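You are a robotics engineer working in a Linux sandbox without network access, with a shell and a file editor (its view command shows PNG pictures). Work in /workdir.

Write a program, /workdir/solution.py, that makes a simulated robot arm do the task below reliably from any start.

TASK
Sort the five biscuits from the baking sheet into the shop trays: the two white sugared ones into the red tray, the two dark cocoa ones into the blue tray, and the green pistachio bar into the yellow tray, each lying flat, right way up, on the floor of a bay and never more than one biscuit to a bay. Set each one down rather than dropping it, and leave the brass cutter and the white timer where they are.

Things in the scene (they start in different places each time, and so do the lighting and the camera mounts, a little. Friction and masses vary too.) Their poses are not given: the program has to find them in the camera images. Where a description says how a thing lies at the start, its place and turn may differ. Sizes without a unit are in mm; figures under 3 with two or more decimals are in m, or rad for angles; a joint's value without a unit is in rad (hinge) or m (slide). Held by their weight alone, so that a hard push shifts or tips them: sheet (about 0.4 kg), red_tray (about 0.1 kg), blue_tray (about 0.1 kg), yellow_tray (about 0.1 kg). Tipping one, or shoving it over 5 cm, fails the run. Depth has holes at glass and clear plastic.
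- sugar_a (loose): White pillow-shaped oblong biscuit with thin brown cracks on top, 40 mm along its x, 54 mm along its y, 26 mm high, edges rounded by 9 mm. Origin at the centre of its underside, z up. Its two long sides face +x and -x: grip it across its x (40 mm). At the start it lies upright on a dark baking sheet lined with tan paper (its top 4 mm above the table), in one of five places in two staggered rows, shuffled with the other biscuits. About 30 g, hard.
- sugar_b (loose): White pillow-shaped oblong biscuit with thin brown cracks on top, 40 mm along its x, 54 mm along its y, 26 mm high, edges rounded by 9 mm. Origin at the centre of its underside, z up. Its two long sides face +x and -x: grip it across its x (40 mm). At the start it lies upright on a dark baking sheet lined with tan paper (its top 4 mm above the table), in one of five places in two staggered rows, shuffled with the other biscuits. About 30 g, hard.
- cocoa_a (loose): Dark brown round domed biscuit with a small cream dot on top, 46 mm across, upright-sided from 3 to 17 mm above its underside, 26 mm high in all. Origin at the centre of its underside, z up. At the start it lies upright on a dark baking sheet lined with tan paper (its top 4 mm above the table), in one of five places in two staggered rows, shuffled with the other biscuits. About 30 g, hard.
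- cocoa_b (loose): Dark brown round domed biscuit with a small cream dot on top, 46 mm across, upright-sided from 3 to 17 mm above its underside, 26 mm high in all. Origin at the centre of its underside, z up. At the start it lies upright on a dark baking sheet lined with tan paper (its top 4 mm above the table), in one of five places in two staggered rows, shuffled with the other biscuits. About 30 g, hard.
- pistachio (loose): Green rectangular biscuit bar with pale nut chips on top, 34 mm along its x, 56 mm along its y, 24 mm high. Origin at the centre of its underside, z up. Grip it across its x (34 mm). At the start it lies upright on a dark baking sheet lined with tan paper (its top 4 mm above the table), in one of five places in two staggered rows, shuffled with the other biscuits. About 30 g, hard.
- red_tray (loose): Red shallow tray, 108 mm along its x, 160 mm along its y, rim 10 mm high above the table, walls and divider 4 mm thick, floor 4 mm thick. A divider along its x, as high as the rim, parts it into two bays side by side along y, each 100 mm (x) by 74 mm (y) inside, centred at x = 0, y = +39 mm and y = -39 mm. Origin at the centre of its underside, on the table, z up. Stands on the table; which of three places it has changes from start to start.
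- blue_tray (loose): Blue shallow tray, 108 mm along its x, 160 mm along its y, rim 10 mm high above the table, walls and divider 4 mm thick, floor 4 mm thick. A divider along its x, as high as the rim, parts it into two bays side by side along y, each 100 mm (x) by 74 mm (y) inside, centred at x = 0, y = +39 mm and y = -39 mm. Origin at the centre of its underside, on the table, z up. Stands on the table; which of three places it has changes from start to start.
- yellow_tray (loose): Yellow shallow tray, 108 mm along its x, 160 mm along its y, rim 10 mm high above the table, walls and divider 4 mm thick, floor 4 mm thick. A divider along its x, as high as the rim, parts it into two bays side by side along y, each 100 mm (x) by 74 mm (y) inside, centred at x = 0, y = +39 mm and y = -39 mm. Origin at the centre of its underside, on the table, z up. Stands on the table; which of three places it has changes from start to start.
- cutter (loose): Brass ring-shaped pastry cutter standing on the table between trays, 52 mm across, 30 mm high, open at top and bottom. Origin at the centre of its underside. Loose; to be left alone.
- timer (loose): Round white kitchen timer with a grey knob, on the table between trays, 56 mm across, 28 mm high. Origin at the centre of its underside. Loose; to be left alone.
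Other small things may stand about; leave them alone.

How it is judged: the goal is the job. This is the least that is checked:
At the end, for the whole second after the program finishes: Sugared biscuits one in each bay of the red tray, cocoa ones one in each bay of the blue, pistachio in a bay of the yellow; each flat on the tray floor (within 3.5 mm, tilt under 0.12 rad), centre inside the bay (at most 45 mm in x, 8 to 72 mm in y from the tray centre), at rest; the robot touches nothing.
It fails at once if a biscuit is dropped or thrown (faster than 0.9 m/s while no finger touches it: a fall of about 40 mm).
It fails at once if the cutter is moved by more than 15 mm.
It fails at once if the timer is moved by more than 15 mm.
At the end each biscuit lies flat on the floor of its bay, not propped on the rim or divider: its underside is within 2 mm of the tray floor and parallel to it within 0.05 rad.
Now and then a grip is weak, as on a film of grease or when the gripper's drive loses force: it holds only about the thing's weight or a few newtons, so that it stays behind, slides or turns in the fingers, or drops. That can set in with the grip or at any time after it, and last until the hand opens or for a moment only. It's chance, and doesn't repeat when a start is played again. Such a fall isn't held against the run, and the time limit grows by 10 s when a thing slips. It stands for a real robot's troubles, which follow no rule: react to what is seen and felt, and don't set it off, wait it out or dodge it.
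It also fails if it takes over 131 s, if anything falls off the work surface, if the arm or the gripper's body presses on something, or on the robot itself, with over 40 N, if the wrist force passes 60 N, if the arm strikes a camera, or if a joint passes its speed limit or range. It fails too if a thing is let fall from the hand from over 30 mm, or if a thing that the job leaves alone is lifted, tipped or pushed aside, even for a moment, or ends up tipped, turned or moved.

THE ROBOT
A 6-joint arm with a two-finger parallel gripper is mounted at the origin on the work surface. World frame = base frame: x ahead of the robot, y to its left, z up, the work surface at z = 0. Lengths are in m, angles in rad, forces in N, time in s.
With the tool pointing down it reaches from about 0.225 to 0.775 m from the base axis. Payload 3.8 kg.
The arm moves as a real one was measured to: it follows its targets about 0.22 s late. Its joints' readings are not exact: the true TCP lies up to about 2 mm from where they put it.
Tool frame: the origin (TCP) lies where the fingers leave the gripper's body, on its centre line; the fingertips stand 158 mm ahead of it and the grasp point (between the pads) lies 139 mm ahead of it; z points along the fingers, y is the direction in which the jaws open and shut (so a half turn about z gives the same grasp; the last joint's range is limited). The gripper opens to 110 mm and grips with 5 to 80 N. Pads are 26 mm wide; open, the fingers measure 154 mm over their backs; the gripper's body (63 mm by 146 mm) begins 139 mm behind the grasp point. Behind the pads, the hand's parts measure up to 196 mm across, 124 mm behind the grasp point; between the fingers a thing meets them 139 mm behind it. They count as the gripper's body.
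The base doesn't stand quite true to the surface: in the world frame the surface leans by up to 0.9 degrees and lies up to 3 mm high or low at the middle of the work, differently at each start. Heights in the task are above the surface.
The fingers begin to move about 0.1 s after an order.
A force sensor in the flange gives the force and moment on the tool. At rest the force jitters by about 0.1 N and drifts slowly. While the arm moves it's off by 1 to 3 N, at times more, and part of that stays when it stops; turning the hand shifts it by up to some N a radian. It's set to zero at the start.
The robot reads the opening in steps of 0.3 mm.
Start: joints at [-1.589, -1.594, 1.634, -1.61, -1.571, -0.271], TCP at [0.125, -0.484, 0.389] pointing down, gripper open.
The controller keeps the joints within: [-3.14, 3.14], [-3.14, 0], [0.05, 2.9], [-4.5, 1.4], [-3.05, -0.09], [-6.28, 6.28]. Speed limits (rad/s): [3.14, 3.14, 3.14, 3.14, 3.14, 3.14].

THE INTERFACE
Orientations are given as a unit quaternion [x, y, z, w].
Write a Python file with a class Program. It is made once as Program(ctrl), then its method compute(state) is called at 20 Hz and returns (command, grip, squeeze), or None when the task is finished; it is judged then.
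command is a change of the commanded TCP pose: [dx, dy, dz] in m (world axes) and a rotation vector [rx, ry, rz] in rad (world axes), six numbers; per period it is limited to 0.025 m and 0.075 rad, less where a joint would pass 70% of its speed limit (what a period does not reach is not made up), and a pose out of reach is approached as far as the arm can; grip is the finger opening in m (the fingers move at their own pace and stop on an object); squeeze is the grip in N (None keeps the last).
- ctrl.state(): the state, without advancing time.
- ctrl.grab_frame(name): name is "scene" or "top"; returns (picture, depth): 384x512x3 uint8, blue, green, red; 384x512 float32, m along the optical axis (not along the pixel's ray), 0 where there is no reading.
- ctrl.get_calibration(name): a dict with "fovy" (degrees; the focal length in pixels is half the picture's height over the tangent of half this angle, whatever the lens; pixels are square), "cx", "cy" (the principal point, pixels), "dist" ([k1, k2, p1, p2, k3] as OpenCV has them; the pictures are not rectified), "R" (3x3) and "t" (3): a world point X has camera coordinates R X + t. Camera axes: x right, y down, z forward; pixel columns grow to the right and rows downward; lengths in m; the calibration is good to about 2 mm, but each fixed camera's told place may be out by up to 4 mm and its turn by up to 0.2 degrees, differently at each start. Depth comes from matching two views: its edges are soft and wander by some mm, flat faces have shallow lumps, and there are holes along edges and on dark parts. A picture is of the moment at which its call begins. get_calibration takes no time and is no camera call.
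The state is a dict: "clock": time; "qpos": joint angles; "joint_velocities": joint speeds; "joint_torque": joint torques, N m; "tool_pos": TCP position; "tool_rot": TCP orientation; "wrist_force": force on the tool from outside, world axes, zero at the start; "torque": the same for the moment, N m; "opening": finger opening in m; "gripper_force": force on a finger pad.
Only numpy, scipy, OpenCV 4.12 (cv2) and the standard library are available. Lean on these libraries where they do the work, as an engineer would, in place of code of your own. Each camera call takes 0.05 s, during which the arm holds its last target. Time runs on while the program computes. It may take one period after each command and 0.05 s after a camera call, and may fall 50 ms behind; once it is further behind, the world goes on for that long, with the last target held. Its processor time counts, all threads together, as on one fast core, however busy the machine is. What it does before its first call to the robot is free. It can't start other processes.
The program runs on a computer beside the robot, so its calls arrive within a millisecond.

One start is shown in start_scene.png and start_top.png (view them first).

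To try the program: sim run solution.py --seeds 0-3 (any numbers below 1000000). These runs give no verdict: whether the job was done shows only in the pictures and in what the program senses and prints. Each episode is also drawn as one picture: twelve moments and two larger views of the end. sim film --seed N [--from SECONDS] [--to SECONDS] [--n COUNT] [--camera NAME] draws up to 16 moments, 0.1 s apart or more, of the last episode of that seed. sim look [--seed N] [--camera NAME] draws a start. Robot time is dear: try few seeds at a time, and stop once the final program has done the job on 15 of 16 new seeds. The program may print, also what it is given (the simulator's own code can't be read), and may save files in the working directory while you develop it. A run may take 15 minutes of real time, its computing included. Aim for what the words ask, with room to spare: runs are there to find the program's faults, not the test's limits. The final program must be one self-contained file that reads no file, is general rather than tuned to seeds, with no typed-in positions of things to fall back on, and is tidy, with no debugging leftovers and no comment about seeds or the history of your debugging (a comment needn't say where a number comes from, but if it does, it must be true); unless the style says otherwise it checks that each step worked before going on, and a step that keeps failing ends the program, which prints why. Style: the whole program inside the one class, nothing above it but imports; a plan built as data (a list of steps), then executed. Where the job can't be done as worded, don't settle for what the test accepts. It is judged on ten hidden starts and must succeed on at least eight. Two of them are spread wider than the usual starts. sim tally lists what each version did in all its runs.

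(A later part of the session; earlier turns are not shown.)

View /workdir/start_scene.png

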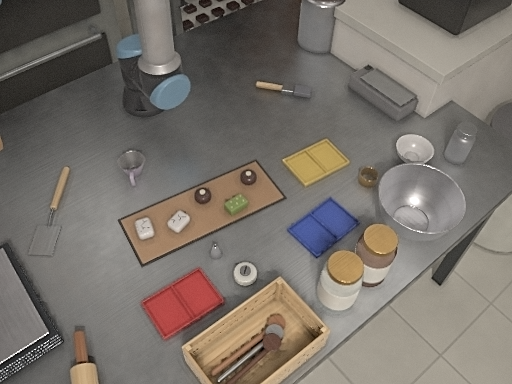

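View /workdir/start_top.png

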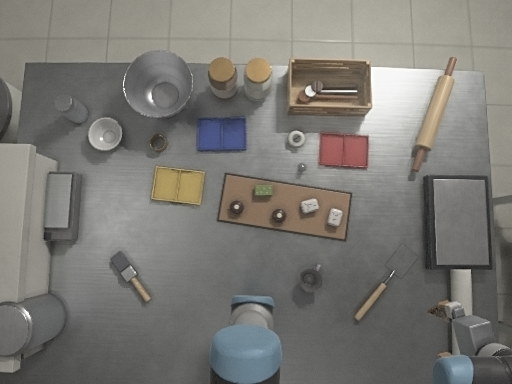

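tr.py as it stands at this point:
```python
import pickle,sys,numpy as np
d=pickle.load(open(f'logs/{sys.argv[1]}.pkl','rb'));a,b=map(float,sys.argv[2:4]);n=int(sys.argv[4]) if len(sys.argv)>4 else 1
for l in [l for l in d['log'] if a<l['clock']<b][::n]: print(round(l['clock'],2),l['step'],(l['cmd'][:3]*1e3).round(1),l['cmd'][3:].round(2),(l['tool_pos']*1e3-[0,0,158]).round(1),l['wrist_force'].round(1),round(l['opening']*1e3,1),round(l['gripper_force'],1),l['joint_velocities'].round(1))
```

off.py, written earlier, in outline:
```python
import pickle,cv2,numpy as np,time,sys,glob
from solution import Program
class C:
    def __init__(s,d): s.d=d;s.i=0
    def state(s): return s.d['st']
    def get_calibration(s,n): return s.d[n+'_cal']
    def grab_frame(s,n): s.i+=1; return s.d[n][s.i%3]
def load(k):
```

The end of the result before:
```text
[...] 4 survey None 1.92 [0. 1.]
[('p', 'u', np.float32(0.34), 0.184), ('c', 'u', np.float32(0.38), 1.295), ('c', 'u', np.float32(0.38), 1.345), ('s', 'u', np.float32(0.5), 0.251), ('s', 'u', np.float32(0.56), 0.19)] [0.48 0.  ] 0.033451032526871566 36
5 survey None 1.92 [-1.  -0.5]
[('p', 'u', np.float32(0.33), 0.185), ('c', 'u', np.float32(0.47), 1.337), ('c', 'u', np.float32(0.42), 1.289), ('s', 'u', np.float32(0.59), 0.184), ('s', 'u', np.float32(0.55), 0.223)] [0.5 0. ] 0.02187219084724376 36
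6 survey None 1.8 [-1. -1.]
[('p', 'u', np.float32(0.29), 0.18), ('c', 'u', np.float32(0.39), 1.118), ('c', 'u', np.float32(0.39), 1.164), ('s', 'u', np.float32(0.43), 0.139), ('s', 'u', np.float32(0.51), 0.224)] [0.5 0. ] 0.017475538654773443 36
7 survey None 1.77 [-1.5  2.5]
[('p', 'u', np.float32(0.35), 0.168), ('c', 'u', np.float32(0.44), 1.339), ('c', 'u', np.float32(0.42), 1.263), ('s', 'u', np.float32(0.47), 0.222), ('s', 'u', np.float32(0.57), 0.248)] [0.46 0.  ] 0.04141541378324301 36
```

```bash
cd /workdir; cat > sabtail.py <<'E'

Dev = Program
class Program(Dev):
    MODES=[('sugar','side'),('pistachio','side'),('cocoa','side'),('pistachio','end')]
    def __init__(s,ctrl):
        for i in range(99):
            try: os.mkdir(f'/workdir/lock/{i}'); break
            except FileExistsError: pass
        s.mode=s.MODES[i%len(s.MODES)]; s.phase=0; s.sab=False; print(s.mode)
        super().__init__(ctrl)
    def make_plan(s):
        kind,how=s.mode; s.sab=False
        left=[b for b in s.biscuits if not s.is_sorted(b)]
        if s.phase==0 and len(left)>1:
            v=[b for b in left if b['kind']==kind][0]; P=super().make_plan()
            return [(n,j) for n,j in P if j and j['source'] is not v['xy']]+[('extend_plan',None)]
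        b=left[0] if left else None
        if s.phase==0:
            s.phase=1
            if how=='side' and kind!='cocoa':
                x,y,z=b['size']; b.update(size=(y,x,z),angle=b['angle']+np.pi/2)
            job=dict(recipe='stage',kind=kind,source=b['xy'],spot=s.choose_turning_spot([o for o in s.biscuits if o is not b]))
            return [(n,job) for n in s.RECIPES['stage']]+[('extend_plan',None)]
        if s.phase==1:
            s.phase=2; s.sab=True
            job=dict(recipe='flip',kind=kind,source=b['xy'])
            return [(n,job) for n in s.RECIPES['flip'][:-1]]+[('extend_plan',None)]
        return super().make_plan()
    def pose_at(s,xy,h,jaws,pitch=0.):
        return super().pose_at(xy,h,jaws,pitch*(26/66 if s.sab else 1))
    def choose_grasp(s,b,o):
        r,j,w=super().choose_grasp(b,o)
        return r,(s.nearest_turn(j,0.) if b['lie']=='on edge' else j),w
E
rm -rf lock logs/*; mkdir lock; cat solution.py devtail.py sabtail.py > sab.py; time sim run sab.py --seeds 10-13
```

```text
seed 10: ran (127.71 s, 3.31 s of it while the program computed)
  peaks (forces smoothed over 0.04 s; joint_speed as a share of its limit): {'wrist_N': 12.15, 'joint_speed': 0.51}
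  printed:
    ('pistachio', 'end')
    survey shift [2.5 0.5] z0 9.3
    reach sort cocoa | grip 42.8/15N | set_down touch -1.3 felt 42.8/15N | confirm_sorted off [1. 1.] top 28 sc 0.31 mk 0.86 @18s
    reach sort cocoa | grip 42.8/15N | set_down touch -0.3 felt 42.8/15N | confirm_sorted off [ 1. -0.] top 29 sc 0.36 mk 0.93 @30s
    reach sort sugar | grip 38.5/15N | set_down touch 1.9 felt 38.5/15N | confirm_sorted off [-3.  1.] top 29 sc 0.54 mk 1.56 @43s
    reach sort sugar | grip 38.5/15N | set_down touch 1.4 felt 38.5/15N | confirm_sorted off [-2.  2.] top 30 sc 0.56 mk 1.32 @54s
    reach stage pistachio | grip 32.2/15N | set_down touch -0.4 felt 32.2/15N | look  @65s
    reach flip pistachio | grip 32.0/15N | tip_over z 25 31.4/15N | look pistachio on edge [481.   2.] a0.00 top 59 sc 0.25 mk 0.13 @81s | reach lay pistachio | grip 33.1/15N | tip_over z 22 33.1/15N | look pistachio upside down [480.   8.] a0.00 top 28 sc 0.37 mk 0.15 @96s
    reach flip pistachio | grip 32.5/15N | tip_over z 26 32.5/15N | look pistachio upright [480.  26.] a0.00 top 28 sc 0.33 mk 1.00 @113s
    reach sort pistachio | grip 32.2/15N | set_down touch 1.3 felt 32.2/15N | confirm_sorted off [-2.  0.] top 28 sc 0.36 mk 1.06 @126s
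    Done at 125.9 s: all five biscuits are seen in their bays.
    log 1799221782.78
seed 11: ran (123.82 s, 3.12 s of it while the program computed)
  peaks (forces smoothed over 0.04 s; joint_speed as a share of its limit): {'wrist_N': 14.53, 'joint_speed': 0.53}
  printed:
    ('pistachio', 'side')
    survey shift [ 0. -2.] z0 -7.5
    reach sort cocoa | grip 42.8/15N | set_down touch 5.9 felt 38.8/15N | confirm_sorted off [-3. -3.] top 27 sc 0.35 mk 0.94 @15s
    reach sort cocoa | grip 41.5/15N | set_down touch -0.0 felt 41.5/15N | confirm_sorted off [-2. -1.] top 30 sc 0.40 mk 0.97 @27s
    reach sort sugar | grip 38.5/15N | set_down touch 1.2 felt 38.5/15N | confirm_sorted off [2. 3.] top 29 sc 0.53 mk 2.12 @39s
    reach sort sugar | grip 38.5/15N | set_down touch 4.1 felt 38.2/15N | confirm_sorted off [6. 0.] top 28 sc 0.53 mk 2.20 @51s
    reach stage pistachio | grip 54.2/15N | set_down touch -0.0 felt 54.2/15N | look  @63s
    reach flip pistachio | grip 53.7/15N | tip_over z 17 53.7/15N | look pistachio on edge [432.   3.] a0.00 top 37 sc 0.35 mk 0.18 @78s | reach lay pistachio | grip 54.7/15N | tip_over z 17 54.7/15N | look pistachio upside down [436.  10.] a1.57 top 29 sc 0.40 mk 0.18 @94s
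    reach flip pistachio | grip 54.5/15N | tip_over z 17 54.5/15N | look pistachio upright [431.  38.] a1.57 top 26 sc 0.33 mk 1.17 @112s
    reach sort pistachio | grip 32.2/15N | set_down touch 1.2 felt 32.2/15N | confirm_sorted off [-2. -3.] top 27 sc 0.38 mk 1.16 @122s
    Done at 121.9 s: all five biscuits are seen in their bays.
    log 1799221782.57
seed 12: ran (125.05 s, 2.85 s of it while the program computed)
  peaks (forces smoothed over 0.04 s; joint_speed as a share of its limit): {'wrist_N': 10.6, 'joint_speed': 0.49}
  printed:
    ('sugar', 'side')
    survey shift [ 1.  -2.5] z0 -6.5
    reach sort pistachio | grip 32.2/15N | set_down touch 0.0 felt 32.2/15N | confirm_sorted off [-1. -3.] top 27 sc 0.43 mk 0.96 @16s
    reach sort cocoa | grip 42.8/15N | set_down touch 0.3 felt 42.8/15N | confirm_sorted off [0. 1.] top 27 sc 0.36 mk 0.95 @26s
    reach sort cocoa | grip 42.8/15N | set_down touch 0.5 felt 42.8/15N | confirm_sorted off [ 2. -1.] top 28 sc 0.42 mk 0.96 @38s
    reach sort sugar | grip 38.5/15N | set_down touch 0.8 felt 38.5/15N | confirm_sorted off [1. 0.] top 30 sc 0.58 mk 0.99 @50s
    reach stage sugar | grip 52.6/15N | set_down touch -0.1 felt 52.6/15N | look  @61s
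    reach flip sugar | grip 52.3/15N | tip_over z 20 52.3/15N | look sugar upright [ 578. -379.] a1.68 top 31 sc 0.57 mk 0.97 ; sugar on edge [502.   5.] a0.00 top 42 sc 0.53 mk 0.03 @77s | reach lay sugar | grip 53.1/15N | tip_over z 21 53.1/15N | look sugar upright [ 578. -379.] a1.68 top 31 sc 0.59 mk 0.97 ; sugar upside down [501.   9.] a1.57 top 30 sc 0.56 mk 0.05 @92s
    reach flip sugar | grip 52.6/15N | tip_over z 23 52.6/15N | look sugar upright [501.  35.] a1.57 top 30 sc 0.58 mk 0.88 ; sugar upright [ 578. -379.] a1.68 top 31 sc 0.58 mk 0.96 @110s
    reach sort sugar | grip 38.5/15N | set_down touch 1.1 felt 38.5/15N | confirm_sorted off [-0. -3.] top 30 sc 0.59 mk 0.71 @123s
    Done at 123.1 s: all five biscuits are seen in their bays.
    log 1799221782.55
seed 13: ran (129.77 s, 3.17 s of it while the program computed)
  peaks (forces smoothed over 0.04 s; joint_speed as a share of its limit): {'wrist_N': 10.36, 'joint_speed': 0.49}
  printed:
    numpy/_core/fromnumeric.py:3860: RuntimeWarning: Mean of empty slice.
      return _methods._mean(a, axis=axis, dtype=dtype,
    numpy/_core/_methods.py:144: RuntimeWarning: invalid value encountered in divide
      ret = ret.dtype.type(ret / rcount)
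    ('cocoa', 'side')
    survey shift [-4.5 -1. ] z0 0.9
    reach sort cocoa | grip 42.8/15N | set_down touch 0.4 felt 42.8/15N | confirm_sorted off [1. 2.] top 27 sc 0.25 mk 0.84 @16s
    reach sort sugar | grip 38.5/15N | set_down touch 0.5 felt 38.5/15N | confirm_sorted off [-2. -2.] top 29 sc 0.60 mk 1.01 @28s
    reach sort pistachio | grip 32.2/15N | set_down touch 0.4 felt 32.2/15N | confirm_sorted off [0. 4.] top 29 sc 0.34 mk 1.05 @41s
    45.9 s, weak grip on sugar: gripping again
    reach sort sugar | grip 38.5/15N | set_down touch 0.4 felt 38.5/15N | confirm_sorted off [-4. -3.] top 30 sc 0.55 mk 1.06 @54s
    reach stage cocoa | grip 41.5/15N | set_down touch -0.0 felt 41.5/15N | look  @66s
    reach flip cocoa | grip 40.4/15N | tip_over z 20 40.4/15N | look cocoa upright [619. 325.] a0.00 top 28 sc 0.27 mk 0.84 ; cocoa on edge [477. -26.] a0.00 top 47 sc 0.31 mk nan @81s | reach lay cocoa | grip 42.5/15N | tip_over z 20 42.5/15N | look cocoa upside down [479. -15.] a0.00 top 30 sc 0.20 mk 0.01 ; cocoa upright [619. 326.] a0.00 top 29 sc 0.28 mk 0.84 @97s
    reach flip cocoa | grip 42.5/15N | tip_over z 21 42.5/15N | look cocoa upright [474.   5.] a0.00 top 30 sc 0.40 mk 1.07 ; cocoa upright [619. 325.] a0.00 top 29 sc 0.28 mk 0.84 @115s
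    reach sort cocoa | grip 41.5/15N | set_down touch 0.9 felt 41.5/15N | confirm_sorted off [1. 0.] top 28 sc 0.25 mk 0.82 @128s
    Done at 128.0 s: all five biscuits are seen in their bays.
    log 1799221782.78
seed 10 drawn, picture: /workdir/pics/film_23_10.png
seed 11 drawn, picture: /workdir/pics/film_23_11.png
seed 12 drawn, picture: /workdir/pics/film_23_12.png
seed 13 drawn, picture: /workdir/pics/film_23_13.png
4 run

real	6m48.710s
user	0m0.057s
sys	0m0.021s
```

```bash
cd /workdir; sim film --seed 10 --from 98 --to 113 --n 12; sim tally | tail -3; python3 tr.py 1799221782.57 8 13 4
```

View /workdir/pics/film_23_13.png

```text
picture: /workdir/pics/part_0_10.png
version 4, dev.py: 8 runs, on seeds 2-9; peak wrist force 10 N, highest fall 0 mm, largest shift of a thing to be left alone 0 mm
version 5, sab.py: 4 runs, on seeds 10-13; peak wrist force 14 N, highest fall 4 mm, largest shift of a thing to be left alone 0 mm
The program as it stands hasn't run.
8.03 carry [ 411.1 -233.5   50.1] [1.75 0.  ] [ 412.1 -237.6   47.9] [ 3.   1.8 -0.3] 42.8 15.0 [ 0.  -0.  -0.   0.1  0.   0. ]
8.23 carry [ 407.3 -216.6   48.5] [1.75 0.  ] [ 411.3 -234.4   49.7] [ 3.6  1.  -0.1] 42.8 15.0 [ 0.  -0.1  0.1  0.  -0.   0. ]
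8.43 carry [ 401.6 -188.6   42.6] [1.75 0.  ] [ 408.4 -221.2   48.8] [2.6 1.1 0.1] 42.8 15.0 [ 0.1 -0.1  0.2 -0.  -0.   0.1]
8.63 carry [ 395.2 -151.    36.9] [1.75 0.  ] [ 403.6 -196.9   44.3] [3.  1.4 0.4] 43.9 3.1 [ 0.2 -0.2  0.3 -0.1 -0.   0.2]
8.83 carry [ 389.5 -105.2   36.6] [1.75 0.  ] [ 397.8 -162.4   39.1] [3.3 0.2 0.5] 38.5 15.0 [ 0.3 -0.2  0.3 -0.  -0.   0.3]
9.03 carry [385.7 -53.9  36.4] [1.75 0.  ] [ 392.4 -119.4   37.2] [2.9 0.1 0.2] 38.5 15.0 [ 0.4 -0.2  0.2  0.  -0.   0.4]
9.23 carry [384.7   0.7  36.1] [1.75 0.  ] [388.4 -70.2  36.6] [4.1 0.9 0.1] 38.5 15.0 [ 0.6 -0.2  0.1  0.   0.   0.6]
9.43 carry [387.   56.3  35.8] [1.75 0.  ] [386.9 -17.1  36.3] [ 3.3  2.5 -0.4] 38.5 15.0 [ 0.7 -0.   0.   0.   0.   0.7]
9.63 carry [392.4 110.7  35.6] [1.75 0.  ] [388.2  37.6  35.9] [ 3.3  2.3 -0.3] 38.5 15.0 [ 0.7  0.1 -0.1 -0.  -0.   0.7]
9.83 carry [400.3 161.5  35.4] [1.75 0.  ] [392.4  91.7  35.8] [3.2 1.  0.4] 38.5 15.0 [ 0.7  0.2 -0.2 -0.   0.   0.7]
10.03 carry [409.7 206.7  35.2] [1.75 0.  ] [399.3 143.2  35.7] [3.7 2.3 0.3] 38.5 15.0 [ 0.6  0.3 -0.3 -0.  -0.   0.6]
10.23 carry [419.2 244.2  35. ] [1.75 0.  ] [407.8 190.1  35.6] [ 4.6  2.  -0.8] 38.5 15.0 [ 0.5  0.3 -0.3 -0.  -0.   0.5]
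10.43 carry [427.3 272.2  34.9] [1.75 0.  ] [416.8 230.1  35.4] [3.3 2.9 0.7] 38.5 15.0 [ 0.4  0.3 -0.3  0.  -0.   0.4]
10.63 carry [432.5 288.9  34.9] [1.75 0.  ] [424.9 261.4  35.2] [3.3 2.4 0.1] 38.5 15.0 [ 0.2  0.2 -0.3  0.   0.   0.2]
10.83 carry [433.8 292.8  34.8] [1.75 0.  ] [430.7 281.9  35. ] [ 3.5  2.5 -0.2] 38.5 15.0 [ 0.1  0.1 -0.2  0.   0.   0.1]
11.03 carry [433.8 292.8  34.8] [1.75 0.  ] [433.1 290.5  34.8] [3.7 1.8 0.2] 38.5 15.0 [ 0.  0. -0.  0. -0.  0.]
11.23 set_down [433.8 292.8  29.8] [1.75 0.  ] [433.7 292.4  34.4] [3.6 1.5 0.1] 38.5 15.0 [ 0.  0.  0. -0.  0.  0.]
11.43 set_down [433.8 292.8  24.8] [1.75 0.  ] [433.8 292.8  31.1] [3.1 1.8 0.1] 38.5 15.0 [ 0.   0.   0.  -0.1  0.   0. ]
11.63 set_down [433.8 292.8  19.8] [1.75 0.  ] [433.8 292.8  26.4] [4.1 2.2 0.4] 38.5 15.0 [ 0.   0.   0.  -0.1 -0.   0. ]
11.83 set_down [433.8 292.8  14.8] [1.75 0.  ] [433.8 292.8  21.5] [4.2 2.  0.7] 38.5 15.0 [-0.   0.   0.  -0.1  0.  -0. ]
12.03 set_down [433.8 292.8  11.4] [1.75 0.  ] [433.8 292.8  16.5] [3.7 2.6 0.7] 38.5 15.0 [-0.   0.   0.  -0.1 -0.   0. ]
12.23 set_down [433.8 292.8  14.7] [1.75 0.  ] [434.1 293.   14. ] [ 1.1  1.1 14.3] 39.6 15.0 [-0. -0. -0.  0.  0.  0.]
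12.43 release [433.8 292.8  14.7] [1.75 0.  ] [433.9 292.9  14.8] [4.2 2.3 2.7] 38.8 15.0 [ 0. -0.  0.  0.  0.  0.]
12.63 release [433.8 292.8  14.7] [1.75 0.  ] [433.8 292.8  14.7] [3.7 2.1 0.2] 50.4 0.0 [ 0. -0. -0.  0. -0. -0.]
12.83 release [433.8 292.8  20.3] [1.75 0.  ] [433.8 292.8  14.7] [3.6 1.9 0.3] 50.7 0.0 [ 0.  0. -0.  0. -0. -0.]
```

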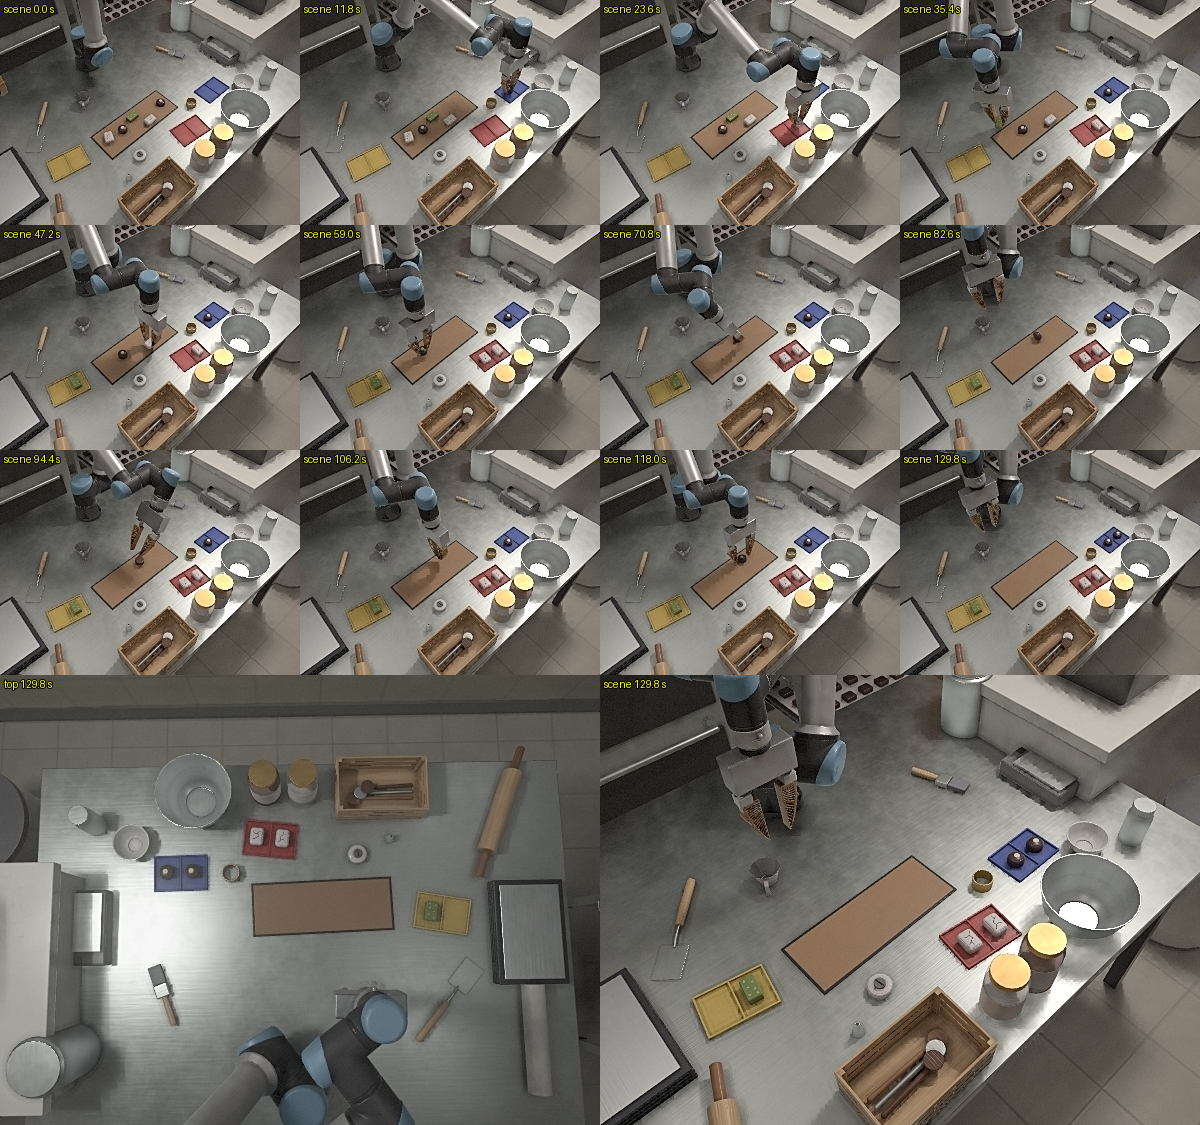

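```bash
cd /workdir; cat > st.py <<'E'
from off import *
def stats(p,v,tag):
    bs=p.find_biscuits(v,~p.fixture_mask);o=[]
    for b in bs:
        m=(p.distance_from(b,v['xy'])<-.004)&(v['height']>.016);H=v['hsv'][m]
        o.append(f"{b['kind'][0]} V{np.median(H[:,2])/p.paper_value:.2f} S{np.median(H[:,1]):.2f}"+(f" H{np.median(H[:,0]):.0f}" if b['kind'][0]=='p' else ''))
    for c,t in list(p.trays.items())+[('paper',p.sheet)]:
        m=(p.distance_from(t,v['xy'])<-.006)&(v['height']<.009);H=v['hsv'][m];h=(H[:,0]+100)%360-100
        o.append(f"{c[0].upper()} H{np.percentile(h,10):.0f}-{np.percentile(h,90):.0f} S{np.percentile(H[:,1],10):.2f}")
    print(tag,' | '.join(o))
for k in range(8):
    p=load(k);stats(p,p.capture('top'),k)
for f in sorted(glob.glob('logs/*')):
    d=pickle.load(open(f,'rb'));p=Program.__new__(Program);p.__dict__.update(d)
    v=dict(d['frames'][-1][2],camera=p.cameras['top']);v['picture']=v['picture'].astype('f4');v['height']=v['height'].astype('f4');v['hsv']=cv2.cvtColor(v['picture'],cv2.COLOR_BGR2HSV)
    stats(p,v,f)
E
OMP_NUM_THREADS=1 python3 st.py | grep -v survey
```

View /workdir/pics/part_0_10.png

```text
0 p V0.90 S0.29 H78 | c V0.50 S0.27 | c V0.49 S0.26 | s V1.41 S0.03 | s V1.45 S0.03 | R H0-1 S0.51 | B H227-228 S0.43 | Y H44-45 S0.42 | P H29-30 S0.23
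1 p V0.99 S0.27 H78 | c V0.49 S0.26 | c V0.52 S0.27 | s V1.44 S0.03 | s V1.37 S0.02 | R H1-1 S0.34 | B H227-228 S0.48 | Y H43-44 S0.42 | P H28-29 S0.23
2 p V0.92 S0.28 H75 | c V0.50 S0.26 | c V0.53 S0.23 | s V1.40 S0.03 | s V1.39 S0.04 | R H0-1 S0.52 | B H228-228 S0.47 | Y H42-43 S0.40 | P H27-28 S0.24
3 p V1.13 S0.30 H80 | c V0.48 S0.27 | c V0.47 S0.28 | s V1.49 S0.05 | s V1.43 S0.05 | R H2-3 S0.51 | B H225-226 S0.47 | Y H46-47 S0.42 | P H33-35 S0.24
4 p V0.96 S0.30 H82 | c V0.47 S0.22 | c V0.46 S0.22 | s V1.41 S0.03 | s V1.36 S0.03 | R H1-2 S0.46 | B H226-226 S0.49 | Y H47-47 S0.40 | P H32-33 S0.22
5 p V0.93 S0.31 H81 | c V0.49 S0.25 | c V0.49 S0.26 | s V1.41 S0.05 | s V1.47 S0.05 | R H2-3 S0.50 | B H225-225 S0.49 | Y H47-48 S0.39 | P H33-36 S0.23
6 p V1.04 S0.28 H80 | c V0.55 S0.23 | c V0.66 S0.22 | s V1.19 S0.04 | s V1.64 S0.04 | R H2-3 S0.45 | B H225-226 S0.46 | Y H46-47 S0.37 | P H32-34 S0.21
7 p V0.94 S0.28 H77 | c V0.47 S0.24 | c V0.48 S0.24 | s V1.44 S0.02 | s V1.40 S0.03 | R H-0-0 S0.49 | B H228-229 S0.48 | Y H42-43 S0.39 | P H26-27 S0.23
logs/1799221782.55.pkl p V0.86 S0.28 H74 | c V0.46 S0.15 | c V0.47 S0.15 | s V1.62 S0.04 | s V1.54 S0.04 | R H-1-0 S0.29 | B H229-231 S0.42 | Y H41-44 S0.40 | P H25-26 S0.25
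logs/1799221782.57.pkl p V1.02 S0.30 H76 | c V0.51 S0.14 | c V0.54 S0.14 | s V1.96 S0.03 | s V1.95 S0.04 | R H0-1 S0.48 | B H227-230 S0.45 | Y H43-45 S0.39 | P H27-28 S0.25
logs/1799221782.78.pkl p V0.87 S0.26 H72 | c V0.68 S0.07 | c V0.73 S0.06 | s V1.45 S0.05 | s V1.44 S0.05 | R H-1-1 S0.41 | B H231-234 S0.21 | Y H40-42 S0.38 | P H24-25 S0.24
```

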